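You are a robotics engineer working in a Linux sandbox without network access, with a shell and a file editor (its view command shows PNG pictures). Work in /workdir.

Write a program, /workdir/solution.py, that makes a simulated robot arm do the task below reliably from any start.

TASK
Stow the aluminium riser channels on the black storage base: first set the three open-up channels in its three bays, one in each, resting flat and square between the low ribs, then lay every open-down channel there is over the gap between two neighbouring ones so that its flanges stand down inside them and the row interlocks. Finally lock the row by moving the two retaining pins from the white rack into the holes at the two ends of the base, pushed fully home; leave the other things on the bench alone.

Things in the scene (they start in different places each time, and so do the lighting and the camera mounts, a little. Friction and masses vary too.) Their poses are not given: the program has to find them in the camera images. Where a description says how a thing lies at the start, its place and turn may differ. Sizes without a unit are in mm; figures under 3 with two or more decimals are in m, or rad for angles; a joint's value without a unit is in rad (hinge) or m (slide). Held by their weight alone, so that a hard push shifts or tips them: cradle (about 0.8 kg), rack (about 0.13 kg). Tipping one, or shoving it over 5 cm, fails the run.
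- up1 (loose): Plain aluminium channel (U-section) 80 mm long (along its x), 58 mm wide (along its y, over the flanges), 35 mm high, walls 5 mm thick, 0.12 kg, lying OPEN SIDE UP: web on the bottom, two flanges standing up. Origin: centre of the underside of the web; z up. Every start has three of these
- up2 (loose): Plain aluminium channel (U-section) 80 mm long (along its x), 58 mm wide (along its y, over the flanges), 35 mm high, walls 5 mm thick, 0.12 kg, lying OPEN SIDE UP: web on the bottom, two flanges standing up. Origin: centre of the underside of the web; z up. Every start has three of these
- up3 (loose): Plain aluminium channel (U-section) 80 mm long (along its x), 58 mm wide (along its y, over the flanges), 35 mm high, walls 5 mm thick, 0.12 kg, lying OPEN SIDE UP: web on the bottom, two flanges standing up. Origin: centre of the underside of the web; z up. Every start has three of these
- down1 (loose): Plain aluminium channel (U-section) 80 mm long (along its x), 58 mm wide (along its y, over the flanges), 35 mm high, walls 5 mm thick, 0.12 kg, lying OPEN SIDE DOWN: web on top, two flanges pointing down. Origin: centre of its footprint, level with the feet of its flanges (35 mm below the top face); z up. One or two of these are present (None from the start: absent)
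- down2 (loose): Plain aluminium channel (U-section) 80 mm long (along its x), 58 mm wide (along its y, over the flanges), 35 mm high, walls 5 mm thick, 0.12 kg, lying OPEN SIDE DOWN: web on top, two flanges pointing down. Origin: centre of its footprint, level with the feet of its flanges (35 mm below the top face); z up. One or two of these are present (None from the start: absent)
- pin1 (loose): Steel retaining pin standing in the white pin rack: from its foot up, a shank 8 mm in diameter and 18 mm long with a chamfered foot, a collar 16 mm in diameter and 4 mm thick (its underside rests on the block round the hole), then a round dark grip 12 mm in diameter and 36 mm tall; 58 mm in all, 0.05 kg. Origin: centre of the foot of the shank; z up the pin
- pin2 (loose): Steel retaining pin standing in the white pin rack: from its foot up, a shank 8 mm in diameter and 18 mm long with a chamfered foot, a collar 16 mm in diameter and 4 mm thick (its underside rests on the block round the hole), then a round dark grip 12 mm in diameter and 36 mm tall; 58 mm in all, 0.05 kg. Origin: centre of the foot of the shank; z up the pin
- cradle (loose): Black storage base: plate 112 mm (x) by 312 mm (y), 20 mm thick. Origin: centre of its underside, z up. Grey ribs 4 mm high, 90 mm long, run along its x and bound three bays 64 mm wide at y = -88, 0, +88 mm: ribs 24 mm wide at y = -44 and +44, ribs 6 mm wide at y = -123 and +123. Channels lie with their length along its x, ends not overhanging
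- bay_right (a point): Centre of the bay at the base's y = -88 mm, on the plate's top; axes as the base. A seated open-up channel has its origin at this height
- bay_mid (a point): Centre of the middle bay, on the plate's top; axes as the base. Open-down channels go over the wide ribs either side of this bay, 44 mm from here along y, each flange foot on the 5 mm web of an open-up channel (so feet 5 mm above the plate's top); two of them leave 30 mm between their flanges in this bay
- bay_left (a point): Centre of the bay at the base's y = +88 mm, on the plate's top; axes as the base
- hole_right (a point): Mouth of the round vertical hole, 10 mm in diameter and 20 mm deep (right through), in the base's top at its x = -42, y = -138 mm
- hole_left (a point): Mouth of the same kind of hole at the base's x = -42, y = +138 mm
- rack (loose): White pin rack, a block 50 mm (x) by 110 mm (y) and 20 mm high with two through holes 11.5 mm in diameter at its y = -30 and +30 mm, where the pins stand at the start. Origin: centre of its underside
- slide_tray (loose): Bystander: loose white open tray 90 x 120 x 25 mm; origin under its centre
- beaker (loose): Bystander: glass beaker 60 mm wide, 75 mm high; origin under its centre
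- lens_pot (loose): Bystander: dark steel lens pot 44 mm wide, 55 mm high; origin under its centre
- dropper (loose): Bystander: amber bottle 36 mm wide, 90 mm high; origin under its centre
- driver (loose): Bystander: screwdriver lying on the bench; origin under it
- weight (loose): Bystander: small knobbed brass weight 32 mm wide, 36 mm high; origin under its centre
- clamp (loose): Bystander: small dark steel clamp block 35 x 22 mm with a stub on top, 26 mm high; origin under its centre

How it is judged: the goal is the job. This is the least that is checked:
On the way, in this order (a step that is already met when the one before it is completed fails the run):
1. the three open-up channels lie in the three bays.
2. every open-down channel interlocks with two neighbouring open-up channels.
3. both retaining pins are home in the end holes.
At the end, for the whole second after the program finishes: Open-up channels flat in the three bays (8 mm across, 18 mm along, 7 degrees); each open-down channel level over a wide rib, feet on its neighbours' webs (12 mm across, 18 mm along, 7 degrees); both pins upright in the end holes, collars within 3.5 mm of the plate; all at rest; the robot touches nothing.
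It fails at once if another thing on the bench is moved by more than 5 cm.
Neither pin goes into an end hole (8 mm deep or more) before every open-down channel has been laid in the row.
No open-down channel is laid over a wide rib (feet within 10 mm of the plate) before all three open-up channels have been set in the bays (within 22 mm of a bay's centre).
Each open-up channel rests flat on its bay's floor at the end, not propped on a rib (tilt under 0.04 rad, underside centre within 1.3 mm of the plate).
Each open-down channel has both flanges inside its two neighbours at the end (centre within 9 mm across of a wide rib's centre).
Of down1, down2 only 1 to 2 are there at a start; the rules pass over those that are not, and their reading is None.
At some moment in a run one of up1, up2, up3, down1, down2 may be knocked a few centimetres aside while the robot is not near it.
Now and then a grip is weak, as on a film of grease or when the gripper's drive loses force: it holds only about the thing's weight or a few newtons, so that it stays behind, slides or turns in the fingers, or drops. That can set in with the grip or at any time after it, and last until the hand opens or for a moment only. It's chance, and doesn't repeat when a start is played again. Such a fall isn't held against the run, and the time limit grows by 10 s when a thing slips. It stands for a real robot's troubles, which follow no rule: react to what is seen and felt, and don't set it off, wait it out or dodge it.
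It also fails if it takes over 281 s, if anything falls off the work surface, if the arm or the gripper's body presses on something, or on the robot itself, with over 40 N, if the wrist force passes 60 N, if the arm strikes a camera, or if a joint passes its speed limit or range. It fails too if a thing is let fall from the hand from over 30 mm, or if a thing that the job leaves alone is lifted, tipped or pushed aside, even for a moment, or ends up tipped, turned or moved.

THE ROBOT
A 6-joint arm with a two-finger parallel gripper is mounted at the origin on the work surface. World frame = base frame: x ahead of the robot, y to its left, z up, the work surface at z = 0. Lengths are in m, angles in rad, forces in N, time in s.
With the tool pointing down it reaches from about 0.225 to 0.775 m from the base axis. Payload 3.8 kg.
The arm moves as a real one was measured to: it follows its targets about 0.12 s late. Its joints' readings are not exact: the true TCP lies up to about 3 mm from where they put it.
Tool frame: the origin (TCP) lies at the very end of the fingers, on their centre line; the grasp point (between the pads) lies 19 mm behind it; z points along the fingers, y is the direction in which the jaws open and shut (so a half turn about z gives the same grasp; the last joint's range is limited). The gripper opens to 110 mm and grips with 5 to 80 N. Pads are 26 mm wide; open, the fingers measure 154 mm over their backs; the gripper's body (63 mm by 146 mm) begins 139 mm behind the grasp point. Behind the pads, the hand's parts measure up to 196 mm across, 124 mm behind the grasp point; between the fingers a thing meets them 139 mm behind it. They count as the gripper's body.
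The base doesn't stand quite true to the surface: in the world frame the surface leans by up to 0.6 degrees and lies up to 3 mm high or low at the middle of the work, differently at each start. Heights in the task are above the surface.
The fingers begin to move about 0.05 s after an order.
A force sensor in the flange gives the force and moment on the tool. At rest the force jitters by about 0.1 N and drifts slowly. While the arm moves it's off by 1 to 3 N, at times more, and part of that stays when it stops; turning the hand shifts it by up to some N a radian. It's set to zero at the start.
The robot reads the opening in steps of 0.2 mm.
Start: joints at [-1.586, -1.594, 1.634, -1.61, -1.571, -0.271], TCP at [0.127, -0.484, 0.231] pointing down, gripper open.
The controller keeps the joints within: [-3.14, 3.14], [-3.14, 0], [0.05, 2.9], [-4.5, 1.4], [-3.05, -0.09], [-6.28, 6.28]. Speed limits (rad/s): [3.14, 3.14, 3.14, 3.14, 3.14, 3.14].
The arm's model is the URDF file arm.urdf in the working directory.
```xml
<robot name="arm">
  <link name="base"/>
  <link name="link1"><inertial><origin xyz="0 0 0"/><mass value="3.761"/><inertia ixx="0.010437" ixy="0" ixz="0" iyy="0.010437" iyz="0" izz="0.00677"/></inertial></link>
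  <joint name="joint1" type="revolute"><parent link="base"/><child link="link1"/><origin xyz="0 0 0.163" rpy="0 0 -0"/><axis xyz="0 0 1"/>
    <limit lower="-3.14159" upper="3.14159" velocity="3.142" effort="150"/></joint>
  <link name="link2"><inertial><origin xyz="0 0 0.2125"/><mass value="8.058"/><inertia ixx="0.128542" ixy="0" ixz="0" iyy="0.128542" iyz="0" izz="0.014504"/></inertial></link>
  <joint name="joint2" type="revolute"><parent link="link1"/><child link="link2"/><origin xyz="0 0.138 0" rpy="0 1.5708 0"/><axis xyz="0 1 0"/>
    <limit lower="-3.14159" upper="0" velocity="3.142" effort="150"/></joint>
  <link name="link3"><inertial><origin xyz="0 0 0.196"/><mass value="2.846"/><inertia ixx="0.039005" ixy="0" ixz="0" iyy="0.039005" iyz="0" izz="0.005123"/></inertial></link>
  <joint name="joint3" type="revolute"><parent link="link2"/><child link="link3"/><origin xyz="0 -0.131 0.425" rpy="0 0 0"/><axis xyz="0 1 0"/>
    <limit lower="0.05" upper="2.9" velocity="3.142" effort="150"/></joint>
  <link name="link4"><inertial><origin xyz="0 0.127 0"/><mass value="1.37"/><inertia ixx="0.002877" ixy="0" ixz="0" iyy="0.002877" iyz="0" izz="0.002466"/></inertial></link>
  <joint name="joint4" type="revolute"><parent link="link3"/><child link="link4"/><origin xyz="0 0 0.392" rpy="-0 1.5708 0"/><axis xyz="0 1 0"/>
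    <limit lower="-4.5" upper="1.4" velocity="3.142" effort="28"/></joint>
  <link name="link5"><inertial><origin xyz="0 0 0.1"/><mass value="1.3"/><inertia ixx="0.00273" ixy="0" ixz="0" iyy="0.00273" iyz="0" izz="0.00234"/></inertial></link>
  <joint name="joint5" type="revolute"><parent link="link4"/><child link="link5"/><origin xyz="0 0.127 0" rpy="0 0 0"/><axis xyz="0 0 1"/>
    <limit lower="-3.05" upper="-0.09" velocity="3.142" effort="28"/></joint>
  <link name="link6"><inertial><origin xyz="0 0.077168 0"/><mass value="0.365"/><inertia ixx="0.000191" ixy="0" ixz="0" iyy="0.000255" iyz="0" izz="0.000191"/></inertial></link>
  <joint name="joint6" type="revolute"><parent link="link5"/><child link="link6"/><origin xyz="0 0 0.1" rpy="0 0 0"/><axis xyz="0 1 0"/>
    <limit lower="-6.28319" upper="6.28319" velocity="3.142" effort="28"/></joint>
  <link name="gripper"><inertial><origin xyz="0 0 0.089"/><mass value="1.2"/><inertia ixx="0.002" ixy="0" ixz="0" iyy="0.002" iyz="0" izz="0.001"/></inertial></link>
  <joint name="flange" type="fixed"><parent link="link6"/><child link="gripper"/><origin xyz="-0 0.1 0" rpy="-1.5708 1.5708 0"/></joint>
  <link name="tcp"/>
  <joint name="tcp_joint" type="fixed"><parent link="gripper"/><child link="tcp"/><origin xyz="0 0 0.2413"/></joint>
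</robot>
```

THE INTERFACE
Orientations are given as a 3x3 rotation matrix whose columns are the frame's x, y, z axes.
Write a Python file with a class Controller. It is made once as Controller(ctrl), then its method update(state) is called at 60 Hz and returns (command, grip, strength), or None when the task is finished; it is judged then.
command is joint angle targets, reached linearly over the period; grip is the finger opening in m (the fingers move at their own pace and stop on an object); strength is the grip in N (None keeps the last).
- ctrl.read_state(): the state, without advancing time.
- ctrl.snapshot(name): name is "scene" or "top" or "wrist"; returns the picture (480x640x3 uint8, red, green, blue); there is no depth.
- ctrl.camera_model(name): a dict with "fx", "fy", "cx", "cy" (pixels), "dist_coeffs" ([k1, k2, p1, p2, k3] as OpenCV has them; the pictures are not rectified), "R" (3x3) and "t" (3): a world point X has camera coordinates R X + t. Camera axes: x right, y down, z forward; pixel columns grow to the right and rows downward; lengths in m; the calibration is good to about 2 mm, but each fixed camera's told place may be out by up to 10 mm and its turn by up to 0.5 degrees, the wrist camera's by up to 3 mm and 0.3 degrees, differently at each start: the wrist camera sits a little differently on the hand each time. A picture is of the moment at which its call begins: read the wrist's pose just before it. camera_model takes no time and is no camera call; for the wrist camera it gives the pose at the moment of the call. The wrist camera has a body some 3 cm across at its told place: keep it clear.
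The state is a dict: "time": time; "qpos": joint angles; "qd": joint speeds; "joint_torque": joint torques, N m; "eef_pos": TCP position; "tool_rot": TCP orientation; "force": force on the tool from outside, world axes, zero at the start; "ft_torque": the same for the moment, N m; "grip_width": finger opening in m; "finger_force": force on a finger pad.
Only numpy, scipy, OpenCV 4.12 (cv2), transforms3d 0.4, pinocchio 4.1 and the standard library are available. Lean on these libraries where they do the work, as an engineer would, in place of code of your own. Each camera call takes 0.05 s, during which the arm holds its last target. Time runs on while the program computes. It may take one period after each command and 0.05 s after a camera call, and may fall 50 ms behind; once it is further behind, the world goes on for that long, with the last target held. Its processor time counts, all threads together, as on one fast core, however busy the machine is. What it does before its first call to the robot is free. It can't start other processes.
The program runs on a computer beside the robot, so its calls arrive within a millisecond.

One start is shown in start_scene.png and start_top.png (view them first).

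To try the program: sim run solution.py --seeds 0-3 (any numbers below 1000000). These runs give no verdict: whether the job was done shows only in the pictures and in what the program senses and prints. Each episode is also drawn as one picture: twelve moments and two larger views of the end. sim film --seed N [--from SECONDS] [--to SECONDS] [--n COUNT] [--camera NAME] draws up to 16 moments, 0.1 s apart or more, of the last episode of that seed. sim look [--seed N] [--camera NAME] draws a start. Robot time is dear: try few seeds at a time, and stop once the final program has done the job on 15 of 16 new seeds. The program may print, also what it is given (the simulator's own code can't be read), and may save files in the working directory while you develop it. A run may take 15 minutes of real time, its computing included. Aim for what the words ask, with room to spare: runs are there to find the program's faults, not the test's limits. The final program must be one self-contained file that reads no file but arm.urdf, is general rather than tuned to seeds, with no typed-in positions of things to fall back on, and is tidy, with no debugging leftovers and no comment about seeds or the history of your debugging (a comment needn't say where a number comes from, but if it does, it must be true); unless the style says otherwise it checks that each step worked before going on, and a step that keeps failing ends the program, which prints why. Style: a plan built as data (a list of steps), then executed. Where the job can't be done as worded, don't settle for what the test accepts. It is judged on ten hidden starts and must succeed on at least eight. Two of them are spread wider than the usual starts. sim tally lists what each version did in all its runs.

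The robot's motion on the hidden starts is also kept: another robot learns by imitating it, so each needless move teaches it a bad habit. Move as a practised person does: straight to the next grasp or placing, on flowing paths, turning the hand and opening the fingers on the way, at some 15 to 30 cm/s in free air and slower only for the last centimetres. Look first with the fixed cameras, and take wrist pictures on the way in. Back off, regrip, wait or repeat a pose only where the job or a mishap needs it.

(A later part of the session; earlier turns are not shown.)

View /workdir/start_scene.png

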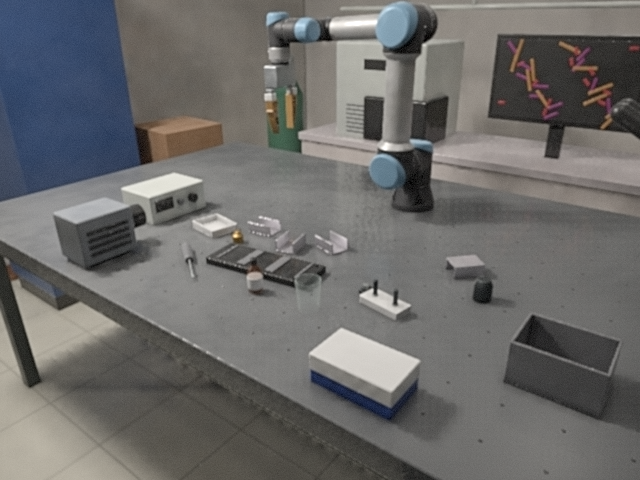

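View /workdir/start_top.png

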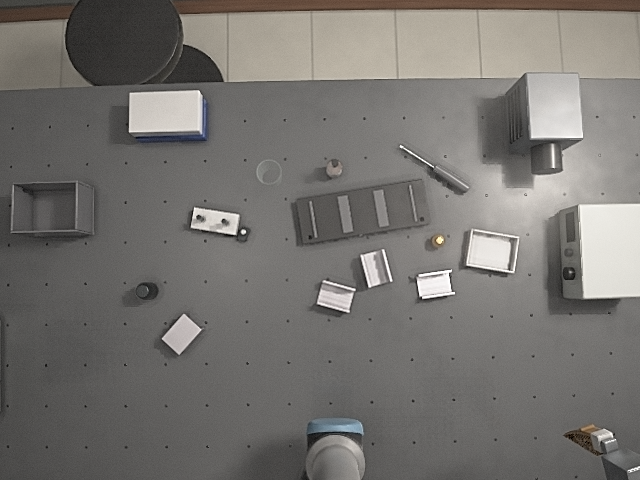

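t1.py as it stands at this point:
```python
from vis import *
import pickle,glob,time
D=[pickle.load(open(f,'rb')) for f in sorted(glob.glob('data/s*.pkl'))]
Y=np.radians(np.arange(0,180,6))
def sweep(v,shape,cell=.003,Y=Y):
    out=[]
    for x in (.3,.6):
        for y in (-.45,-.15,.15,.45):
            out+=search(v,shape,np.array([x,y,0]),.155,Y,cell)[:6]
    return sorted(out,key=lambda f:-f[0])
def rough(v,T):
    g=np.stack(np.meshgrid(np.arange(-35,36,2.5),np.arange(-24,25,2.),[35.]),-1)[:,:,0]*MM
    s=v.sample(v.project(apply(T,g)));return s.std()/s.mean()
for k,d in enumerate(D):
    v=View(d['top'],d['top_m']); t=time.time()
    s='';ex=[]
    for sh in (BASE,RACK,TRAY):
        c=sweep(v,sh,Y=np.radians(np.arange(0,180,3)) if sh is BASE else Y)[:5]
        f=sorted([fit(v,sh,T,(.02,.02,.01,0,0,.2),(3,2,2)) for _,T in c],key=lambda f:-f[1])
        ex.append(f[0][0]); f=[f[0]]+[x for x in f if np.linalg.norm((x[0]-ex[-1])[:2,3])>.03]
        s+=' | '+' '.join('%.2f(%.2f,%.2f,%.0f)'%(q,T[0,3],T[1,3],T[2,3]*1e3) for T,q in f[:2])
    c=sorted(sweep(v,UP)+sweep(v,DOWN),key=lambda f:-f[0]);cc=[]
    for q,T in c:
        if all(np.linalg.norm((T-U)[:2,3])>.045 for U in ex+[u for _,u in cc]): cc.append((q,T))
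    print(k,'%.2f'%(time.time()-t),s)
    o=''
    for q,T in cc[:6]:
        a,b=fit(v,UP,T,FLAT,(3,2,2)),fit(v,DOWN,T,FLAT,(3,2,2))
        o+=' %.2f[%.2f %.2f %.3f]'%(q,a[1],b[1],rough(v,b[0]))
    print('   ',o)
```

```bash
cd /workdir; cat > solution.py <<'E'
"""Stow the riser channels on the storage base and lock the row with the two pins.

The top camera finds everything once, and a plan (a list of Steps) is made from that.
Each step fetches one thing and stows it. Wrist pictures taken on the way in refine the
poses, by fitting the things' edges; one on the way out checks the result.
Lengths are in metres, except in the shapes' drawings, which are in millimetres.
"""
import itertools
from dataclasses import dataclass

import cv2
import numpy as np
import pinocchio
from numpy.linalg import inv, norm
from scipy.spatial.transform import Rotation

cv2.setNumThreads(1)

MM = 1e-3
PERIOD = 1 / 60
TRIES = 5                  # of one step, before the program gives up

CRUISE = 0.27              # m/s in free air
TURN_RATE = 1.4            # rad/s
JOINT_RATE = 2.4           # rad/s
CREEP = 0.018              # m/s when feeling for a contact
MIN_RADIUS = 0.24          # of the hand's path about the robot's base
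HIGH = 0.105               # travel height that clears everything on the bench
LOW = 0.075                # travel height that clears the row, the pins and the lens pot

TOUCH = 3.5                # N that count as a contact
PRESS = 8.0                # N that push a pin home
BUMP = 16.0                # N of sudden force that count as a collision


# ---------------------------------------------------------------- poses

def pose(position=(0, 0, 0), yaw=0.0, pitch=0.0, roll=0.0):
    T = np.eye(4)
    T[:3, :3] = pinocchio.rpy.rpyToMatrix(float(roll), float(pitch), float(yaw))
    T[:3, 3] = position
    return T


def apply(T, points):
    return np.asarray(points) @ T[:3, :3].T + T[:3, 3]


def yaw_of(T):
    return np.arctan2(T[1, 0], T[0, 0])


def tilt_of(T):
    return np.arccos(np.clip(T[2, 2], -1, 1))


def apart(A, B):
    """Horizontal distance between two poses."""
    return norm(A[:2, 3] - B[:2, 3])


def wrap(angle, period=2 * np.pi):
    return (angle + period / 2) % period - period / 2


HALF_TURN = pose(yaw=np.pi)
DOWNWARD = pose(roll=np.pi)


# ---------------------------------------------------------------- shapes

def loop(corners):
    return list(zip(corners, corners[1:] + corners[:1]))


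def rectangle(x, y0, y1, z):
    return loop([(-x, y0, z), (x, y0, z), (x, y1, z), (-x, y1, z)])


def circle(x, y, z, radius):
    angles = np.linspace(0, 2 * np.pi, 24, endpoint=False)
    return loop([(x + radius * np.cos(a), y + radius * np.sin(a), z) for a in angles])


def reverse(edges):
    return [(b, a) for a, b in edges]


def both_ends(edges):
    """The edges and their copies half a turn about z."""
    return edges + [tuple((-x, -y, z) for x, y, z in edge) for edge in edges]


class Shape:
    """A body of boxes, and points along its edges.

    A `lit` edge is brighter on its left than on its right; of a `plain` one that is unknown.
    """

    def __init__(self, lit, plain=(), boxes=(), spacing=5):
        points, tangents, is_lit = [], [], []
        for k, (a, b) in enumerate(np.array([*lit, *plain], float)):
            count = max(1, round(norm(b - a) / spacing))
            points += [a + (b - a) * (i + 0.5) / count for i in range(count)]
            tangents += [(b - a) / norm(b - a)] * count
            is_lit += [k < len(lit)] * count
        self.points = np.array(points) * MM
        self.tangents = np.array(tangents)
        self.lit = np.array(is_lit)
        self.boxes = np.array(boxes, float).reshape(-1, 2, 3) * MM

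    def hides(self, eye, points, margin=-0.2 * MM):
        """Which of the points lie behind the body, seen from the eye."""
        slope = 1 / (eye - points + 1e-12)
        a = (self.boxes[:, None, 0] - margin - points) * slope
        b = (self.boxes[:, None, 1] + margin - points) * slope
        enter, leave = np.minimum(a, b).max(2), np.maximum(a, b).min(2)
        return ((enter < leave) & (leave > 0)).any(0)

    def outline(self, eye):
        """The edge points that the eye sees: places, tangents, and whether they are lit."""
        seen = ~self.hides(eye, self.points)
        return self.points[seen], self.tangents[seen], self.lit[seen]


class Plate(Shape):
    """A dark slab. Its rim shows well only where no side face is seen below it."""

    def outline(self, eye):
        outward = np.cross((0, 0, 1), self.tangents)
        on_rim = (np.abs(self.points[:, :2]) > self.boxes[0, 1, :2] - MM).any(1)
        keep = ~on_rim | (((eye - self.points) * outward).sum(1) < 0)
        return self.points[keep], self.tangents[keep], self.lit[keep]


class Pin(Shape):
    """A retaining pin. Its steel is brighter (+1) or darker (-1) than the ground, or either (0)."""

    PARTS = ((4, 0, 18), (8, 18, 22), (6, 22, 58))      # radius, from z, to z

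    def __init__(self, steel):
        super().__init__([], [((0, 0, 0), (0, 0, 58))], [((-8, -8, 18), (8, 8, 22)),
                                                          ((-6, -6, 0), (6, 6, 58))])
        self.contrasts = (steel, steel, -1)

    def outline(self, eye):
        up = np.array([0.0, 0.0, 1.0])
        sight = eye - (0, 0, 0.03)
        sight /= norm(sight)
        angles = np.linspace(0, 2 * np.pi, 28, endpoint=False)
        radial = np.c_[np.cos(angles), np.sin(angles), 0 * angles]
        around = np.cross(up, radial)
        facing = (radial @ sight > 0)[:, None]
        side = np.cross(up, sight)
        side /= norm(side) + 1e-9
        # Each run of points: places, tangents, and the direction to the brighter side.
        runs = [(6 * radial + 22 * up, around, radial - up)]
        for (radius, z0, z1), contrast in zip(self.PARTS, self.contrasts):
            axis = np.outer(np.arange(z0 + 1, z1, 2.0), up)
            runs += [(axis + radius * out, 0 * axis + up, 0 * axis - contrast * out)
                     for out in (side, -side)]
            for z, cap in ((z0, -up), (z1, up)):
                if z in (0, 58) or radius == 8:
                    out = np.where(facing, cap, radial) * (facing != (cap @ sight > 0))
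                    runs.append((radius * radial + z * up, around, -contrast * out))
        points, tangents, bright = (np.vstack(column) for column in zip(*runs))
        rays = points[:, None] + np.r_[1:8, 8:60:4][:, None] * sight
        seen = np.ones(len(points), bool)
        for radius, z0, z1 in self.PARTS:
            seen &= ~((norm(rays[..., :2], axis=2) < radius - 0.1)
                      & (rays[..., 2] > z0) & (rays[..., 2] < z1)).any(1)
        left = (np.cross(sight, tangents) * bright).sum(1)
        tangents = tangents * np.where(left < 0, -1, 1)[:, None]
        return points[seen] * MM, tangents[seen], bright.any(1)[seen]


FLANGE_FACES = (-29, -24, 24, 29)
OPEN_UP = Shape(
    both_ends([((40, 29, 35), (-40, 29, 35)), ((40, -24, 5), (40, 24, 5)),
               ((40, 24, 35), (40, 29, 35)), ((40, -29, 35), (40, -24, 35))]),
    both_ends([((40, 24, 35), (-40, 24, 35)), ((40, 29, 0), (-40, 29, 0)),
               ((40, -29, 0), (40, 29, 0))] + [((40, y, 5), (40, y, 35)) for y in FLANGE_FACES]),
    [((-40, -29, 0), (40, 29, 5)), ((-40, -29, 0), (40, -24, 35)), ((-40, 24, 0), (40, 29, 35))])
OPEN_DOWN = Shape(
    rectangle(40, -29, 29, 35),
    both_ends([((40, 29, 0), (-40, 29, 0)), ((40, -24, 30), (40, 24, 30))]
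              + [((40, y, 0), (40, y, 30)) for y in FLANGE_FACES]),
    [((-40, -29, 30), (40, 29, 35)), ((-40, -29, 0), (40, -24, 35)), ((-40, 24, 0), (40, 29, 35))])
RIBS = ((-126, -120), (-56, -32), (32, 56), (120, 126))
BASE = Plate(
    reverse(rectangle(56, -156, 156, 20) + circle(-42, -138, 20, 5) + circle(-42, 138, 20, 5))
    + [edge for y0, y1 in RIBS for edge in rectangle(45, y0, y1, 24)],
    boxes=[((-56, -156, 0), (56, 156, 20))], spacing=6)
HOLE = Shape(reverse(circle(0, 0, 0, 5)))
RACK = Shape(rectangle(25, -55, 55, 20), boxes=[((-25, -55, 0), (25, 55, 20))])
TRAY = Shape(rectangle(45, -60, 60, 25), boxes=[((-45, -60, 0), (45, 60, 25))])
PIN, PIN_IN_RACK, PIN_IN_BASE = Pin(0), Pin(-1), Pin(+1)

# The open fingers' outline as the wrist camera sees it, in the tool frame.
FINGER_OUTLINE = [((13, 55.2, -115), (13, 55.2, -2)), ((12, 55.2, 0), (-12, 55.2, 0)),
                  ((-13, 57.3, -4), (-13, 70.4, -30)), ((-13, 70.4, -30), (-13, 82.4, -60))]
FINGERS = Shape(FINGER_OUTLINE + reverse([tuple((x, -y, z) for x, y, z in edge)
                                          for edge in FINGER_OUTLINE]), spacing=2)
FINGER_DEPTHS = np.array([0, 30, 60, 120]) * MM         # behind the tip
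FINGER_THICKNESS = np.array([1, 16, 28, 40]) * MM       # at those depths
PAD = 13 * MM                                           # half a pad's width

# Where things are stowed, in the base's frame, and where the pins stand in the rack's.
BAYS = {"right bay": pose((0, -0.088, 0.02)), "middle bay": pose((0, 0, 0.02)),
        "left bay": pose((0, 0.088, 0.02))}
GAPS = {"right gap": pose((0, -0.044, 0.025)), "left gap": pose((0, 0.044, 0.025))}
HOLES = {"right hole": pose((-0.042, -0.138, 0.002)), "left hole": pose((-0.042, 0.138, 0.002))}
RACK_HOLES = (pose((0, -0.03, 0.002)), pose((0, 0.03, 0.002)))
SHANK = 0.018


# ---------------------------------------------------------------- vision

# How far a fit is expected to move a pose along, then about, the body's own axes.
LEVEL = (0.02, 0.02, 0, 0, 0, 0.2)
RESTING = (0.01, 0.01, 0.004, 0.005, 0.005, 0.1)
FREE = (0.01, 0.01, 0.01, 0.2, 0.2, 0.2)
SHIFTED = (0.004, 0.004, 0, 0, 0, 0)
IN_FINGERS = (0.01, 0, 0.01, 0, 0.2, 0)


class View:
    """A rectified picture, with its camera, in which shapes are searched for and fitted."""

    def __init__(self, image, model):
        self.K = np.array([[model["fx"], 0, model["cx"]], [0, model["fy"], model["cy"]], [0, 0, 1]])
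        self.rgb = cv2.undistort(image, self.K, np.asarray(model["dist_coeffs"], float))
        self.grey = cv2.cvtColor(self.rgb, cv2.COLOR_RGB2GRAY).astype(np.float32)
        self.clear = np.ones(self.grey.shape, np.float32)       # 0 where the picture is of no use
        cv2.rectangle(self.clear, (0, 0), self.grey.shape[::-1], 0, 8)
        self.T = np.eye(4)
        self.T[:3, :3], self.T[:3, 3] = model["R"], model["t"]
        self.tool = None

    @property
    def eye(self):
        return inv(self.T)[:3, 3]

    def project(self, points):
        rays = apply(self.T, points) @ self.K.T
        return rays[..., :2] / rays[..., 2:]

    def sample(self, pixels, image=None):
        pixels = np.asarray(pixels, np.float32)
        values = cv2.remap(self.grey if image is None else image,
                           pixels.reshape(len(pixels), -1, 2), None, cv2.INTER_LINEAR)
        return values.reshape(pixels.shape[:-1])

    def blank(self, corners):
        """Leave out what lies behind the convex body with these corners."""
        hull = cv2.convexHull(np.rint(self.project(corners)).astype(np.int32))
        cv2.fillConvexPoly(self.clear, hull, 0)
        cv2.polylines(self.clear, [hull], True, 0, 5)

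    def from_above(self, image, corner, size, cell, z):
        """The image redrawn on the level plane at z: columns along x, rows along y."""
        plane = np.array([[cell, 0, corner[0]], [0, cell, corner[1]], [0, 0, z], [0, 0, 1]])
        return cv2.warpPerspective(image, self.K @ self.T[:3] @ plane, size,
                                   flags=cv2.INTER_LINEAR | cv2.WARP_INVERSE_MAP)

    def search(self, shape, guesses, reach, cell, count=4):
        """Slide the guessed poses, all at one place, up to `reach` in x and y.

        Returns the best (score, pose) pairs, by how many lit edges meet a fitting gradient.
        """
        eye, centre, bins = self.eye, guesses[0][:2, 3], 24
        outlines = []
        for T in guesses:
            points, tangents, lit = shape.outline(apply(inv(T), eye))
            outlines.append(apply(T, [points[lit], points[lit] + MM * tangents[lit]]))
        z = np.mean([outline[0, :, 2].mean() for outline in outlines])
        outlines = [(eye + (o - eye) * (z - eye[2]) / (o[..., 2:] - eye[2]))[..., :2] - centre
                    for o in outlines]
        steps = int(reach / cell)
        border = int(max(np.abs(o).max() for o in outlines) / cell) + 2
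        span, half = 2 * steps + 1, steps + border
        grey, clear = (self.from_above(image, centre - half * cell, (2 * half + 1,) * 2, cell, z)
                       for image in (self.grey, self.clear))
        grey = cv2.GaussianBlur(grey, (0, 0), 0.7)
        gx, gy = cv2.Sobel(grey, -1, 1, 0, scale=1 / 8), cv2.Sobel(grey, -1, 0, 1, scale=1 / 8)
        slope = np.hypot(gx, gy) + 1e-3
        gx, gy, strength = gx / slope, gy / slope, clear * slope / (slope + 4)
        responses = []
        for angle in np.linspace(0, 2 * np.pi, bins, endpoint=False, dtype=np.float32):
            agreement = np.maximum(gy * np.cos(angle) - gx * np.sin(angle), 0)
            responses.append(strength * np.square(np.square(np.square(agreement))))
        scores = np.zeros((len(guesses), span, span), np.float32)
        for score, (points, ahead) in zip(scores, outlines):
            cells = np.rint(points / cell).astype(int) + border
            heading = np.arctan2(*(ahead - points).T[::-1]) / (2 * np.pi)
            for (i, j), b in zip(cells.tolist(), np.rint(heading * bins).astype(int).tolist()):
                score += responses[b][j:j + span, i:i + span]
            score /= len(points)
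        best = scores.max(0)
        rows, columns = np.nonzero(best >= cv2.dilate(best, np.ones((9, 9))))
        order = np.argsort(-best[rows, columns])[:count]
        return [(best[j, i], pose(((i - steps) * cell, (j - steps) * cell, 0))
                 @ guesses[scores[:, j, i].argmax()]) for j, i in zip(rows[order], columns[order])]

    def fit(self, shape, T, slack, reaches=(4, 3, 2, 2), behind=()):
        """Move the pose T until the shape's edges lie on the picture's.

        `reaches` are the pixels searched in each round; `behind` lists (shape, pose) of things
        that may hide it. Returns the pose and the share of lit edges that were found.
        """
        stiffness = np.diag(np.maximum(slack, 1e-6) ** -2.0)
        moved, eye = np.zeros(6), self.eye
        for reach in reaches:
            points, tangents, lit = shape.outline(apply(inv(T), eye))
            expected = lit.sum()
            points, ahead = apply(T, [points, points + MM * tangents])
            pixels = self.project(points)
            along = self.project(ahead) - pixels
            length = norm(along, axis=1)
            use = (self.sample(pixels, self.clear) > 0.5) & (length > 0.25 * length.max())
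            for other, place in behind:
                use &= ~other.hides(apply(inv(place), eye), apply(inv(place), points), 1.5 * MM)
            if lit[use].sum() < 8:
                return T, 0.0
            points, pixels, lit = points[use], pixels[use], lit[use]
            normals = (along[use] / length[use, None])[:, ::-1] * (1, -1)
            offsets, weights = self.nearest_edges(pixels, normals, lit, reach)
            pull = np.stack([((self.project(points + 1e-4 * axis) - pixels) * normals).sum(1) / 1e-4
                             for axis in np.eye(3)], 1)
            J = np.hstack([pull @ T[:3, :3], np.cross(points - T[:3, 3], pull) @ T[:3, :3]])
            step = np.zeros(6)
            for scale in reach / np.arange(1, 5):
                w = weights / (1 + ((offsets - J @ step) / scale) ** 2) ** 2
                step = np.linalg.solve(J.T @ (w[:, None] * J) + stiffness,
                                       J.T @ (w * offsets) - stiffness @ moved)
            moved += step
            change = pose(step[:3])
            change[:3, :3] = Rotation.from_rotvec(step[3:]).as_matrix()
            T = T @ change
        found = weights * np.exp(-0.5 * ((offsets - J @ step) / 0.6) ** 2)
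        return T, found[lit].sum() / max(lit.sum(), 0.3 * expected)

    def nearest_edges(self, pixels, normals, lit, reach):
        """Offset along each normal to the likeliest edge, and how much to trust it."""
        steps = np.arange(-reach - 1, reach + 1.01, 0.5)
        lines = pixels[:, None] + steps[:, None] * normals[:, None]
        along = (normals[:, ::-1] * (-1, 1))[:, None]
        profile = sum(self.sample(lines + k * along) for k in (-1.2, 0, 1.2)) / 3
        slope = profile[:, 2:] - profile[:, :-2]
        slope = np.where(lit[:, None], np.maximum(slope, 0), np.abs(slope))
        before, peak, after, steps = slope[:, :-2], slope[:, 1:-1], slope[:, 2:], steps[2:-2]
        merit = ((peak >= before) & (peak > after)) * peak / (peak + 10)
        merit = merit * np.exp(-0.5 * (steps / (0.7 * reach)) ** 2)
        pick = np.arange(len(pixels)), merit.argmax(1)
        before, peak, after, any_edge = before[pick], peak[pick], after[pick], merit[pick] > 0
        offsets = steps[pick[1]] + (before - after) / np.minimum(4 * (before - 2 * peak + after), -1e-6)
        return offsets * any_edge, any_edge * peak ** 2 / (peak ** 2 + 25) * np.where(lit, 1, 0.3)

    def roughness(self, T):
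        """How uneven the place is where an open-down channel at T would show its plain top."""
        grid = np.mgrid[-35:36:2.5, -24:25:2, 35:36].reshape(3, -1).T * MM
        grey = self.sample(self.project(apply(T, grid)))
        return grey.std() / (grey.mean() + 1)


def turned(T, degrees):
    """The pose T turned about the vertical by each of the angles."""
    return [pose(T[:3, 3], np.radians(a)) @ pose(-T[:3, 3]) @ T for a in degrees]


# ---------------------------------------------------------------- the bench and the plan

class Mishap(Exception):
    """Something went wrong that another try may put right."""


class GiveUp(Exception):
    """The job cannot be finished."""


@dataclass(eq=False)
class Thing:
    name: str
    shape: Shape
    pose: np.ndarray
    close_seen: bool = False    # the wrist camera has measured it
    lost: bool = False          # it is only somewhere near `pose`
    slot: np.ndarray = None     # once stowed: its pose in the base's frame


@dataclass
class Step:
    thing: Thing
    place: str
    slot: np.ndarray


def covers(thing, points, margin):
    """Which of the points lie over or under the thing."""
    local, boxes = apply(inv(thing.pose), points)[..., :2], thing.shape.boxes[..., :2]
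    return ((local > boxes.min((0, 1)) - margin) & (local < boxes.max((0, 1)) + margin)).all(-1)


class Bench:
    """What is where. It is first read from a picture of the top camera."""

    def __init__(self, view):
        self.base = self.find_one(view, "base", BASE, 3, 0.45)
        self.rack = self.find_one(view, "rack", RACK, 6, 0.7)
        if self.base is None or self.rack is None:
            raise GiveUp("the top camera does not show the base and the rack")
        tray = self.find_one(view, "tray", TRAY, 6, 0.7)
        self.fixtures = [self.base, self.rack] + ([tray] if tray else [])
        mouths = [slot[:3, 3] + (0, 0, SHANK) for slot in HOLES.values()]
        self.base.pose = min(self.base.pose, self.base.pose @ HALF_TURN,
                             key=lambda T: view.sample(view.project(apply(T, mouths))).sum())
        self.channels = self.find_channels(view)
        self.pins = [Thing(f"pin {k + 1}", PIN, self.rack.pose @ hole)
                     for k, hole in enumerate(RACK_HOLES)]
        self.clutter = self.find_clutter(view)

    @property
    def things(self):
        return self.fixtures + self.channels + self.pins

    @staticmethod
    def sweep(view, shape, degrees, count):
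        """Search the arm's whole reach, tile by tile."""
        found = []
        for x, y in itertools.product((0.31, 0.63), (-0.48, -0.16, 0.16, 0.48)):
            guesses = turned(pose((x, y, 0)), range(0, 180, degrees))
            found += view.search(shape, guesses, 0.165, 0.003, count)
        return sorted((f for f in found if 0.2 < norm(f[1][:2, 3]) < 0.8), key=lambda f: -f[0])

    def find_one(self, view, name, shape, degrees, least):
        fits = [view.fit(shape, T, LEVEL, (3, 2, 2)) for _, T in self.sweep(view, shape, degrees, 2)[:4]]
        T, quality = max(fits, key=lambda f: f[1])
        return Thing(name, shape, T) if quality > least else None

    def find_channels(self, view):
        candidates = self.sweep(view, OPEN_UP, 6, 6) + self.sweep(view, OPEN_DOWN, 6, 6)
        found = []
        for score, T in sorted(candidates, key=lambda f: -f[0]):
            if (score < 0.5 or len(found) == 5 or any(apart(T, up) < 0.05 for _, up, _ in found)
                    or any(covers(thing, T[:3, 3], 0.015) for thing in self.fixtures)):
                continue
            up, as_up = view.fit(OPEN_UP, T, LEVEL, (3, 2, 2))
            down, as_down = view.fit(OPEN_DOWN, T, LEVEL, (3, 2, 2))
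            if score + max(as_up, as_down) > 1.28:
                found.append((view.roughness(down) + 0.3 * (as_up - as_down), up, down))
        if len(found) < 4:
            raise GiveUp(f"the top camera shows only {len(found)} channels")
        found.sort(key=lambda f: -f[0])
        return ([Thing(f"open-up channel {k + 1}", OPEN_UP, f[1]) for k, f in enumerate(found[:3])]
                + [Thing(f"open-down channel {k + 1}", OPEN_DOWN, f[2]) for k, f in enumerate(found[3:])])

    def find_clutter(self, view):
        """Points on the bystanders: whatever else is bright, coloured or very dark."""
        corner, cell, z = np.array([0.1, -0.65]), 0.003, 0.03
        rgb = view.from_above(view.rgb, corner, (250, 434), cell, z)
        grey = cv2.cvtColor(rgb, cv2.COLOR_RGB2GRAY)
        ratio = grey / (cv2.medianBlur(grey, 41) + 1.0)
        dark = cv2.morphologyEx((ratio < 0.5).astype(np.uint8), cv2.MORPH_OPEN, np.ones((4, 4)))
        odd = ((ratio > 1.2) | (np.ptp(rgb, axis=2) > 35) | (dark > 0)).astype(np.uint8)
        _, labels, stats, _ = cv2.connectedComponentsWithStats(odd)
        rows, columns = np.nonzero(odd & (stats[labels, cv2.CC_STAT_AREA] > 6))
        points = np.c_[corner + np.c_[columns, rows] * cell, np.full(len(rows), z)]
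        return points[~np.any([covers(thing, points, 0.016) for thing in self.things], 0)]

    def seen_close(self, thing, T):
        """Take a pose from the wrist camera, and with it correct what only the top camera saw."""
        any_yet = any(other.close_seen for other in self.things)
        if not thing.close_seen and apart(T, thing.pose) < (0.012 if any_yet else 0.025):
            shift = T[:3, 3] - thing.pose[:3, 3]
            self.clutter = self.clutter + shift
            for other in self.things:
                if not other.close_seen:
                    other.pose = pose(shift) @ other.pose
        thing.pose, thing.close_seen, thing.lost = T, True, False
        if thing is self.base:
            for other in self.things:
                if other.slot is not None:
                    other.pose = T @ other.slot

    def stowed(self, but=None):
        return [(t.shape, t.pose) for t in self.things if t.slot is not None and t is not but]

    def obstacles(self, but):
        """Points on everything but one thing."""
        return np.vstack([apply(t.pose, t.shape.points) for t in self.things if t is not but]
                         + [self.clutter, self.clutter + (0, 0, 0.02)])

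    def travel_height(self, start, end):
        """Height above which a load is safe between two places: high if a bystander is near."""
        path = np.linspace(start[:2], end[:2], 20)
        near = (norm(self.clutter[:, None, :2] - path, axis=2) < 0.07).any()
        return self.base.pose[2, 3] + (HIGH if near else LOW)


def make_plan(bench, start):
    """Bays first, then gaps, then pins; within each stage, the order with the shortest way."""
    def length(steps):
        stops = [start] + [T[:2, 3] for s in plan + steps
                           for T in (s.thing.pose, bench.base.pose @ s.slot)]
        return norm(np.diff(stops, axis=0), axis=1).sum()

    plan = []
    for shape, places in ((OPEN_UP, BAYS), (OPEN_DOWN, GAPS), (PIN, HOLES)):
        things = [thing for thing in bench.things if thing.shape is shape]
        plan += min(([Step(thing, place, places[place]) for thing, place in zip(order, chosen)]
                     for order in itertools.permutations(things)
                     for chosen in itertools.permutations(places, len(things))), key=length)
    return plan


# ---------------------------------------------------------------- the arm

HEIGHT = np.array([0, 0, 1, 0, 0, 0], bool)     # of the coordinates x, y, z, yaw, pitch, roll
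ACROSS = ~HEIGHT


@dataclass
class Stroke:
    """A straight move whose speed rises and falls smoothly. Strokes that overlap add up."""
    start: float
    duration: float
    ramp: float
    change: np.ndarray

    def left(self, now):
        def ramped(t):
            t = np.clip(t, 0, None)
            rising = min(t, self.ramp)
            return t - rising / 2 - self.ramp / (2 * np.pi) * np.sin(np.pi * rising / self.ramp)

        t, cruise = now - self.start, self.duration - self.ramp
        return self.change * (1 - (ramped(t) - ramped(t - cruise)) / cruise)


class Arm:
    """Turns strokes of the hand into joint targets, and takes wrist pictures."""

    def __init__(self, ctrl):
        self.model = pinocchio.buildModelFromUrdf("arm.urdf")
        self.data = self.model.createData()
        self.tcp = self.model.getFrameId("tcp")
        self.ctrl = ctrl
        self.state = ctrl.read_state()
        self.q = np.array(self.state["qpos"])
        self.goal = np.r_[self.state["eef_pos"], yaw_of(self.state["tool_rot"]), 0, 0]
        self.strokes, self.clock = [], 0.0
        self.opening, self.strength = self.state["grip_width"], 30.0
        self.usual_force = np.zeros(3)
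        self.mount_error = np.eye(4)

    def sense(self, state):
        self.state = state
        self.usual_force += 0.04 * (state["force"] - self.usual_force)

    @property
    def tool(self):
        T = pose(self.state["eef_pos"])
        T[:3, :3] = self.state["tool_rot"]
        return T

    def left(self, ahead=0.0):
        """What remains of the strokes under way."""
        return sum((s.left(self.clock + ahead) for s in self.strokes), np.zeros(6))

    def coordinates(self, tool):
        roll, pitch, yaw = pinocchio.rpy.matrixToRpy((tool @ DOWNWARD)[:3, :3])
        return np.r_[tool[:3, 3], self.goal[3] + wrap(yaw - self.goal[3]), pitch, roll]

    def turn_cost(self, tool):
        """The turn that this pose takes; prohibitive if the last joint would run out of range."""
        x, y, _, yaw, _, _ = self.coordinates(tool)
        last_joint = np.arctan2(y, x) - yaw + np.pi
        return abs(yaw - self.goal[3]) + 10 * (abs(last_joint) > 5)

    def glide(self, to, axes, speed, ramp):
        """Start a stroke that brings the chosen coordinates to `to`; returns when it will end."""
        change = (to - self.goal) * axes
        duration = ramp + max(norm(change[:3]) / speed, norm(change[3:]) / TURN_RATE, ramp)
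        self.strokes.append(Stroke(self.clock, duration, ramp, change))
        self.goal = self.goal + change
        return self.clock + duration

    def halt(self, ramp=0.12):
        """Brake smoothly, wherever the hand is."""
        run_out = (self.left() - self.left(PERIOD)) / PERIOD * ramp
        self.goal = self.goal - self.left() + run_out / 2
        self.strokes = [Stroke(self.clock - ramp, 2 * ramp, ramp, run_out)]

    def joints_for(self, coordinates):
        position = coordinates[:3].copy()
        position[:2] *= max(1, MIN_RADIUS / norm(position[:2]))
        target, q = pinocchio.SE3(pose(position, *coordinates[3:]) @ DOWNWARD), self.q
        for _ in range(3):
            pinocchio.framesForwardKinematics(self.model, self.data, q)
            error = pinocchio.log6(self.data.oMf[self.tcp].actInv(target)).vector
            J = pinocchio.computeFrameJacobian(self.model, self.data, q, self.tcp)
            q = q + np.linalg.solve(J.T @ J + 1e-5 * np.eye(6), J.T @ error)
        return np.clip(q, self.model.lowerPositionLimit + 0.03, self.model.upperPositionLimit - 0.03)

    def command(self):
        self.clock += PERIOD
        self.strokes = [s for s in self.strokes if self.clock < s.start + s.duration]
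        step = self.joints_for(self.goal - self.left()) - self.q
        self.q = self.q + step / max(1, np.abs(step).max() / (2.5 * PERIOD * JOINT_RATE))
        return self.q, self.opening, self.strength

    def snapshot(self):
        self.state = self.ctrl.read_state()
        model = self.ctrl.camera_model("wrist")
        view = View(self.ctrl.snapshot("wrist"), model)
        view.tool = self.tool
        view.T = view.T @ view.tool @ self.mount_error @ inv(view.tool)
        return view

    def calibrate(self):
        """Find how the wrist camera really sits, from where it sees the orange fingers."""
        view = self.snapshot()
        view.grey = 2 * (view.rgb[..., 0].astype(np.float32) - view.rgb[..., 2])
        seen, quality = view.fit(FINGERS, view.tool, (0.002,) * 3 + (0.003,) * 3, (8, 5, 3, 2, 2))
        if quality < 0.4:
            raise GiveUp("the wrist camera does not show the fingers")
        self.mount_error = inv(view.tool) @ seen

    def picture(self):
        """A wrist picture in passing. The path's clock runs on by the time that the call takes."""
        self.clock += 1.5 * PERIOD
        yield
        view = self.snapshot()
        self.clock += 1.5 * PERIOD
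        pad = self.state["grip_width"] / 2
        for side in (-1, 1):
            view.blank(apply(view.tool, [(x, side * y, -depth) for x in (-PAD, PAD)
                                         for depth, thick in zip(FINGER_DEPTHS, FINGER_THICKNESS)
                                         for y in (pad, pad + thick)]))
            view.blank(apply(view.tool, list(itertools.product(
                (-0.015, 0.03), (side * pad, side * 0.1), (-0.115, -0.16)))))
        return view


# ---------------------------------------------------------------- the job

@dataclass
class Grasp:
    hold: np.ndarray        # the thing's pose in the tool frame
    opening: float          # of the fingers, on the way in and out
    strength: float
    width: float            # of the thing between the pads


def finger_room(tool, opening, points):
    """The least gap between the points and the fingers at this pose."""
    x, y, z = apply(inv(tool), points).T
    back = opening / 2 + np.interp(-z, FINGER_DEPTHS, FINGER_THICKNESS)
    return np.max([np.abs(x) - PAD, np.abs(y) - back, z], 0).min()


class Job:
    """The steps of the plan as generators, which yield once for every control period."""

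    def __init__(self, ctrl, arm):
        self.ctrl, self.arm = ctrl, arm
        self.bench = None
        self.load = self.grasp = None       # what the fingers hold, and how
        self.eased = False                  # the grip has been felt to weaken

    def run(self):
        try:
            self.arm.calibrate()
            self.bench = Bench(View(self.ctrl.snapshot("top"), self.ctrl.camera_model("top")))
            for step in make_plan(self.bench, self.arm.goal[:2]):
                yield from self.execute(step)
            print("The row is stowed and locked.")
        except GiveUp as reason:
            print(f"Stopped: {reason}.")
        while self.arm.strokes:
            yield

    def execute(self, step):
        thing = step.thing
        for _ in range(TRIES):
            try:
                if thing.lost:
                    yield from self.look_for(thing)
                if self.load is None:
                    yield from self.fetch(thing)
                yield from (self.insert(step) if thing.shape is PIN else self.lay(step))
                yield from self.let_go()
                yield from self.confirm(step)
                return
            except Mishap as mishap:
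                print(f"{self.arm.state['time']:.1f} s, {thing.name}: {mishap}.")
                self.arm.halt()
                self.arm.usual_force = np.array(self.arm.state["force"])
        self.rise(HIGH)
        raise GiveUp(f"{thing.name} is not in the {step.place} after {TRIES} tries")

    # ------------------------------------------------------------ moving

    def tick(self):
        """One period, minding the load and the force on the hand."""
        yield
        state = self.arm.state
        if self.load is not None:
            self.eased |= state["finger_force"] < 0.6 * self.grasp.strength
            if state["grip_width"] < self.grasp.width - 0.008:
                self.load.pose = self.arm.tool @ self.grasp.hold
                self.load.lost, self.load = True, None
                raise Mishap("it slipped out of the fingers")
        if norm(state["force"] - self.arm.usual_force) > BUMP:
            self.arm.strokes, self.arm.goal = [], self.arm.coordinates(self.arm.tool)
            raise Mishap("the hand met something")

    def until(self, time):
        while self.arm.clock < time:
            yield from self.tick()

    def rise(self, z):
        return self.arm.glide(max(z, self.arm.goal[2]), HEIGHT, 0.22, 0.3)

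    def cross(self, tool, z, opening=None):
        """Rise to z and, once nearly there, set off for above the pose; returns the arrival time."""
        arm = self.arm
        self.rise(z)
        while arm.left()[2] > 0.04:
            yield from self.tick()
        target = arm.coordinates(tool)
        target[2] = z
        arrival = arm.glide(target, True, CRUISE, 0.4)
        if opening is not None:
            yield from self.until(arm.clock + 0.2)
            arm.opening = opening
        return arrival

    def approach(self, aim, look, z, hover, opening=None):
        """Travel at height z and come down to `hover` over the pose aim().

        Two pictures on the way go to look(view, close), and the path follows what aim() then says.
        The hand is still moving on return, so that the last stroke blends in.
        """
        arm = self.arm
        yield from self.until((yield from self.cross(aim(), z, opening)) - 0.25)
        look((yield from arm.picture()), False)
        arm.glide(arm.coordinates(aim()), ACROSS, 0.2, 0.2)
        while norm(arm.left()[:2]) > 0.012 or norm(arm.left()[3:]) > 0.15:
            yield from self.tick()
        yield from self.until(arm.glide(aim()[2, 3] + hover, HEIGHT, 0.15, 0.3) - 0.32)
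        look((yield from arm.picture()), True)
        arm.glide(arm.coordinates(aim()), ACROSS, 0.1, 0.14)
        while norm(arm.left()[:2]) > 0.003 or norm(arm.left()[3:]) > 0.04:
            yield from self.tick()

    def feel_down(self, z, force, floor):
        """Go down to z, then creep on until the force is met, or to the floor.

        Returns whether it was met.
        """
        arm = self.arm
        end = arm.glide(min(z + 0.002, arm.goal[2]), HEIGHT, 0.04 if self.eased else 0.1, 0.22)
        yield from self.until(end - 0.12)
        free = arm.usual_force[2]
        while arm.state["force"][2] - free < force and arm.goal[2] > floor:
            arm.goal[2] -= CREEP * PERIOD
            yield from self.tick()
        met = arm.goal[2] > floor
        if met:
            arm.strokes, arm.goal[2] = [], arm.state["eef_pos"][2]
        return met

    # ------------------------------------------------------------ fetching

    def fetch(self, thing):
        arm, is_pin = self.arm, thing.shape is PIN
        choose = self.pin_grasp if is_pin else self.channel_grasp
        self.grasp = choose(thing)

        def look(view, close):
            (self.see_pin if is_pin else self.see_channel)(view, thing, close)
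            self.grasp = choose(thing)
            arm.opening = self.grasp.opening

        def aim():
            return thing.pose @ inv(self.grasp.hold)

        z = max(self.bench.base.pose[2, 3] + HIGH, aim()[2, 3] + 0.08)
        yield from self.approach(aim, look, z, 0.037, self.grasp.opening)
        yield from self.until(arm.glide(aim()[2, 3], HEIGHT, 0.1, 0.22) + 0.05)
        yield from self.close_on(thing)

    def close_on(self, thing):
        arm, grasp = self.arm, self.grasp
        arm.opening, arm.strength = 0.0, grasp.strength
        yield from self.until(arm.clock + 0.25)
        if abs(arm.state["grip_width"] - grasp.width + 0.002) > 0.005:
            arm.opening, thing.lost = grasp.opening, True
            yield from self.until(arm.clock + 0.2)
            raise Mishap("the fingers did not close on it")
        self.load, self.eased = thing, False

    def channel_grasp(self, thing):
        """Across both flanges: central and deep, unless a neighbour is in the way."""
        obstacles = self.bench.obstacles(thing)
        obstacles = obstacles[norm(obstacles[:, :2] - thing.pose[:2, 3], axis=1) < 0.12]
        obstacles = np.vstack([obstacles, (0, 0, -1)])
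        side = min(DOWNWARD, HALF_TURN @ DOWNWARD, key=lambda T: self.arm.turn_cost(thing.pose @ T))

        def cost(option):
            along, tips, opening = option
            room = finger_room(thing.pose @ pose((along, 0, tips)) @ side, opening, obstacles)
            return 10 * max(0.005 - room, 0) + 0.5 * abs(along) + tips - opening

        along, tips, opening = min(itertools.product(
            (0, -0.01, 0.01, -0.02, 0.02), (0.011, 0.017, 0.023), (0.07, 0.064)), key=cost)
        return Grasp(inv(pose((along, 0, tips)) @ side), opening, 30, 0.058)

    def pin_grasp(self, thing):
        """By its grip, a little towards the camera, and with the hand turned as for the hole."""
        yaw = yaw_of(self.bench.base.pose)
        turn = min((pose(thing.pose[:3, 3], yaw + side * np.pi / 2) for side in (-1, 1)),
                   key=lambda T: self.arm.turn_cost(T @ DOWNWARD))
        return Grasp(inv(turn @ pose((0.004, 0, 0.03)) @ DOWNWARD) @ thing.pose, 0.032, 18, 0.012)

    def see_channel(self, view, thing, close):
        """Measure a channel on the bench; from afar, allow for its having been knocked aside."""
        fits = []
        if close:
            fits.append(view.fit(thing.shape, thing.pose, RESTING))
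        if not close or fits[0][1] < 0.55:
            others = [other for other in self.bench.things if other is not thing]
            for _, T in view.search(thing.shape, turned(thing.pose, range(0, 180, 6)), 0.075, 0.002, 3):
                if not any(covers(other, T[:3, 3], 0) for other in others):
                    fits.append(view.fit(thing.shape, T, RESTING))
        T, quality = max(fits, key=lambda f: f[1], default=(None, 0))
        if quality > 0.55:
            self.bench.seen_close(thing, T)
        elif close:
            thing.lost = True
            raise Mishap("it is not where it was")

    def see_pin(self, view, thing, close):
        bench, rack = self.bench, self.bench.rack
        standing = inv(rack.pose) @ thing.pose
        T = view.search(RACK, turned(rack.pose, (-3, 0, 3)), 0.025, 0.002, 1)[0][1]
        T, quality = view.fit(RACK, T, RESTING)
        if quality > 0.5:
            bench.seen_close(rack, T)
            thing.pose = T @ standing
        if close:
            T, quality = view.fit(PIN_IN_RACK, thing.pose, SHIFTED, (5, 3, 2, 2))
            if quality < 0.5:
                thing.lost = True
                raise Mishap("it is not where it was")
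            thing.pose, thing.close_seen = T, True

    def look_for(self, thing):
        """Find a thing that has gone astray."""
        arm = self.arm
        arm.opening = self.grasp.opening
        yield from self.until(self.rise(HIGH))
        thing.lost = False

    # ------------------------------------------------------------ stowing

    def see_base(self, view):
        bench, base = self.bench, self.bench.base
        behind = bench.stowed()
        if self.load is not None:
            behind.append((self.load.shape, view.tool @ self.grasp.hold))
        T = base.pose
        if not base.close_seen:
            T = view.search(BASE, turned(T, (-1.5, 0, 1.5)), 0.035, 0.002, 1)[0][1]
        T, quality = view.fit(BASE, T, RESTING, (5, 3, 2, 2), behind)
        if quality > 0.4:
            bench.seen_close(base, T)
        return quality > 0.4

    def see_load(self, view):
        """Notice if the channel has slid or turned between the fingers."""
        shape, expected = self.load.shape, view.tool @ self.grasp.hold
        T, quality = view.fit(shape, expected, IN_FINGERS)
        if quality < 0.75 or self.eased:
            guesses = [view.tool @ pose((0, 0, slid)) @ self.grasp.hold @ pose(pitch=pitch)
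                       for slid in (0, 0.006, 0.012, 0.018) for pitch in (-0.4, -0.2, 0, 0.2, 0.4)]
            fits = [view.fit(shape, guess, IN_FINGERS, (8, 4, 2)) for guess in guesses]
            T, quality = max([(T, quality + 0.05)] + fits, key=lambda f: f[1])
        change = inv(expected) @ T
        if quality > 0.6 and (norm(change[:3, 3]) > 0.003 or tilt_of(change) > 0.05):
            self.grasp.hold = inv(view.tool) @ T
            self.eased = True

    def lay(self, step):
        """Carry a channel to its place and set it down."""
        arm, base, grasp = self.arm, self.bench.base, self.grasp
        slot = min(step.slot, step.slot @ HALF_TURN,
                   key=lambda T: arm.turn_cost(base.pose @ T @ inv(grasp.hold)))

        def look(view, close):
            self.see_load(view)
            if not self.see_base(view) and close:
                raise Mishap("the base cannot be made out")

        def aim():
            return base.pose @ slot @ inv(grasp.hold)

        hover = 0.014 if step.thing.shape is OPEN_UP else 0.038
        z = max(self.bench.travel_height(arm.goal, aim()[:2, 3]), (base.pose @ slot)[2, 3] + hover + 0.03)
        yield from self.approach(aim, look, z + grasp.hold[2, 3], hover)
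        seat = aim()[2, 3]
        yield from self.feel_down(seat + 0.004, TOUCH, seat - 0.006)
        if arm.goal[2] > seat + 0.0025:
            raise Mishap(f"it does not go down into the {step.place}")

    def insert(self, step):
        """Carry a pin to its hole and push it home."""
        arm, base, grasp = self.arm, self.bench.base, self.grasp
        tool_yaw = yaw_of(inv(grasp.hold))
        slot = min((step.slot @ pose(yaw=side * np.pi / 2 - tool_yaw) for side in (-1, 1)),
                   key=lambda T: arm.turn_cost(base.pose @ T @ inv(grasp.hold)))
        home = base.pose @ slot

        def look(view, close):
            guess = view.search(HOLE, [home @ pose((0, 0, SHANK))], 0.005, 0.0005, 1)[0][1]
            mouth, quality = view.fit(HOLE, guess, SHIFTED, (2, 2),
                                      [(PIN, view.tool @ grasp.hold)] + self.bench.stowed())
            if quality > 0.4:
                home[:2, 3] = mouth[:2, 3]

        def aim():
            return home @ inv(grasp.hold)

        z = self.bench.travel_height(arm.goal, home[:2, 3]) + grasp.hold[2, 3]
        yield from self.approach(aim, look, z, SHANK + 0.01)
        seat = aim()[2, 3]
        yield from self.feel_down(seat + SHANK + 0.003, TOUCH, seat + SHANK - 0.006)
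        yield from self.feel_down(seat + 0.003, PRESS, seat - 0.006)
        if arm.goal[2] > seat + 0.004:
            raise Mishap(f"it does not go into the {step.place}")

    def let_go(self):
        arm, thing = self.arm, self.load
        thing.pose, self.load = arm.tool @ self.grasp.hold, None
        arm.opening = self.grasp.width + (0.018 if thing.shape is PIN else 0.01)
        yield from self.until(arm.clock + 0.18)

    def confirm(self, step):
        """Check, on the way up, that the thing lies as it should."""
        arm, bench, thing = self.arm, self.bench, step.thing
        self.rise(max(bench.base.pose[2, 3] + HIGH, arm.goal[2] + 0.06))
        while arm.left()[2] > 0.03:
            yield from self.tick()
        view = yield from arm.picture()
        thing.slot = step.slot
        if thing.shape is PIN:
            T, quality = view.fit(PIN_IN_BASE, thing.pose, SHIFTED)
            good = quality > 0.35
        else:
            self.see_base(view)
            T, quality = view.fit(thing.shape, thing.pose, (0.005, 0.003, 0.002, 0.03, 0.02, 0.05))
            off = inv(bench.base.pose @ step.slot) @ T
            good = (quality > 0.5 and abs(off[0, 3]) < 0.01 and abs(off[2, 3]) < 0.004
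                    and abs(off[1, 3]) + 0.04 * abs(off[1, 0]) < 0.004 and tilt_of(off) < 0.05)
        if not good:
            thing.slot, thing.lost = None, True
            raise Mishap(f"it does not sit properly in the {step.place}")


class Controller:
    def __init__(self, ctrl):
        self.arm = Arm(ctrl)
        self.job = Job(ctrl, self.arm).run()

    def update(self, state):
        self.arm.sense(state)
        try:
            next(self.job)
        except StopIteration:
            return None
        return self.arm.command()
E
cat > devtail.py <<'E'

# ======== development wrapper
import pickle as _pk, time as _tm, sys as _sys, traceback as _tb
_L=dict(log=[],pics=[],fits=[],out=[])
_names={id(v):k for k,v in list(globals().items()) if isinstance(v,Shape)}
_vi=View.__init__
def _init(s,im,m):
    _vi(s,im,m); s.id=len(_L['pics']); _L['pics'].append(dict(im=im,m=m,t=_L['log'][-1][0]['time'] if _L['log'] else 0)); _V.append(s)
_V=[]
View.__init__=_init
_vf=View.fit
def _fit(s,shape,T,*a,**k):
    r=_vf(s,shape,T,*a,**k); _L['fits'].append((s.id,_names.get(id(shape)),_sys._getframe(1).f_code.co_name,T.copy(),r[0].copy(),r[1])); return r
View.fit=_fit
_fd=Job.feel_down
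def _feel(s,z,f,fl):
    r=yield from _fd(s,z,f,fl); _L['out'].append((s.arm.state['time'],'feel met=%s z-floor=%.1f'%(r,(s.arm.goal[2]-fl)*1e3))); return r
Job.feel_down=_feel
_C=Controller
class Controller(_C):
    def __init__(s,c):
        _C.__init__(s,c); s.j=s.job.gi_frame.f_locals['self']; s.c=c; s.n=0
    def update(s,st):
        try: r=_C.update(s,st)
        except Exception: print(_tb.format_exc()); r=None
        if r is not None:
            r=fault(s,st,r)
            _L['log'].append((st,s.arm.goal-s.arm.left(),r[1],s.j.load.name if s.j.load else '',r[0]))
            ff=st['finger_force']
            if s.j.load and ff<.6*s.j.grasp.strength and not getattr(s,'w',0): print('   [weak %.1f N at %.2f %s]'%(ff,st['time'],s.j.load.name))
            s.w=s.j.load and ff<.6*s.j.grasp.strength
        else:
            for p,v in zip(_L['pics'],_V): p['T']=v.T;p['tool']=v.tool;p['clear']=v.clear.astype(np.uint8)
            _L['end']=[s.c.snapshot(n) for n in ('top','wrist')]
            b=s.j.bench
            if b: _L['things']=[(t.name,t.pose) for t in b.things]; _L['clutter']=b.clutter
            f='/workdir/data/r%.2f.pkl'%_tm.time(); _pk.dump(_L,open(f,'wb')); print('   [%s]'%f[14:])
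        return r
def fault(s,st,r): return r
E
cat > t1.py <<'E'
from solution import *
import pickle,glob,time
D=[pickle.load(open(f,'rb')) for f in sorted(glob.glob('data/s*.pkl'))]
ims=[]
for k,d in enumerate(D):
    v=View(d['top'],d['top_m']);t=time.time();b=Bench(v);t=time.time()-t
    im=v.rgb.copy()
    for u in v.project(b.clutter): cv2.circle(im,tuple(np.rint(u).astype(int).tolist()),0,(255,0,255))
    for th in b.things:
        c={OPEN_UP:(0,255,0),OPEN_DOWN:(255,0,0)}.get(th.shape,(0,200,255))
        p,_,l=th.shape.outline(apply(inv(th.pose),v.eye))
        for u in v.project(apply(th.pose,p[l])): cv2.circle(im,tuple(np.rint(u).astype(int).tolist()),0,c)
    ims.append(im[110:410,60:580,::-1]);print(k,'%.1f'%t,len(b.channels),len(b.clutter),'%.2f'%v.fit(BASE,b.base.pose,LEVEL,(2,))[1],round(np.degrees(yaw_of(b.base.pose))),end=' | ')
for k in range(2): cv2.imwrite(f'm{k}.png',np.vstack([np.hstack(ims[k*20+i:k*20+i+4]) for i in range(0,20,4)]))
E
python3 t1.py
```

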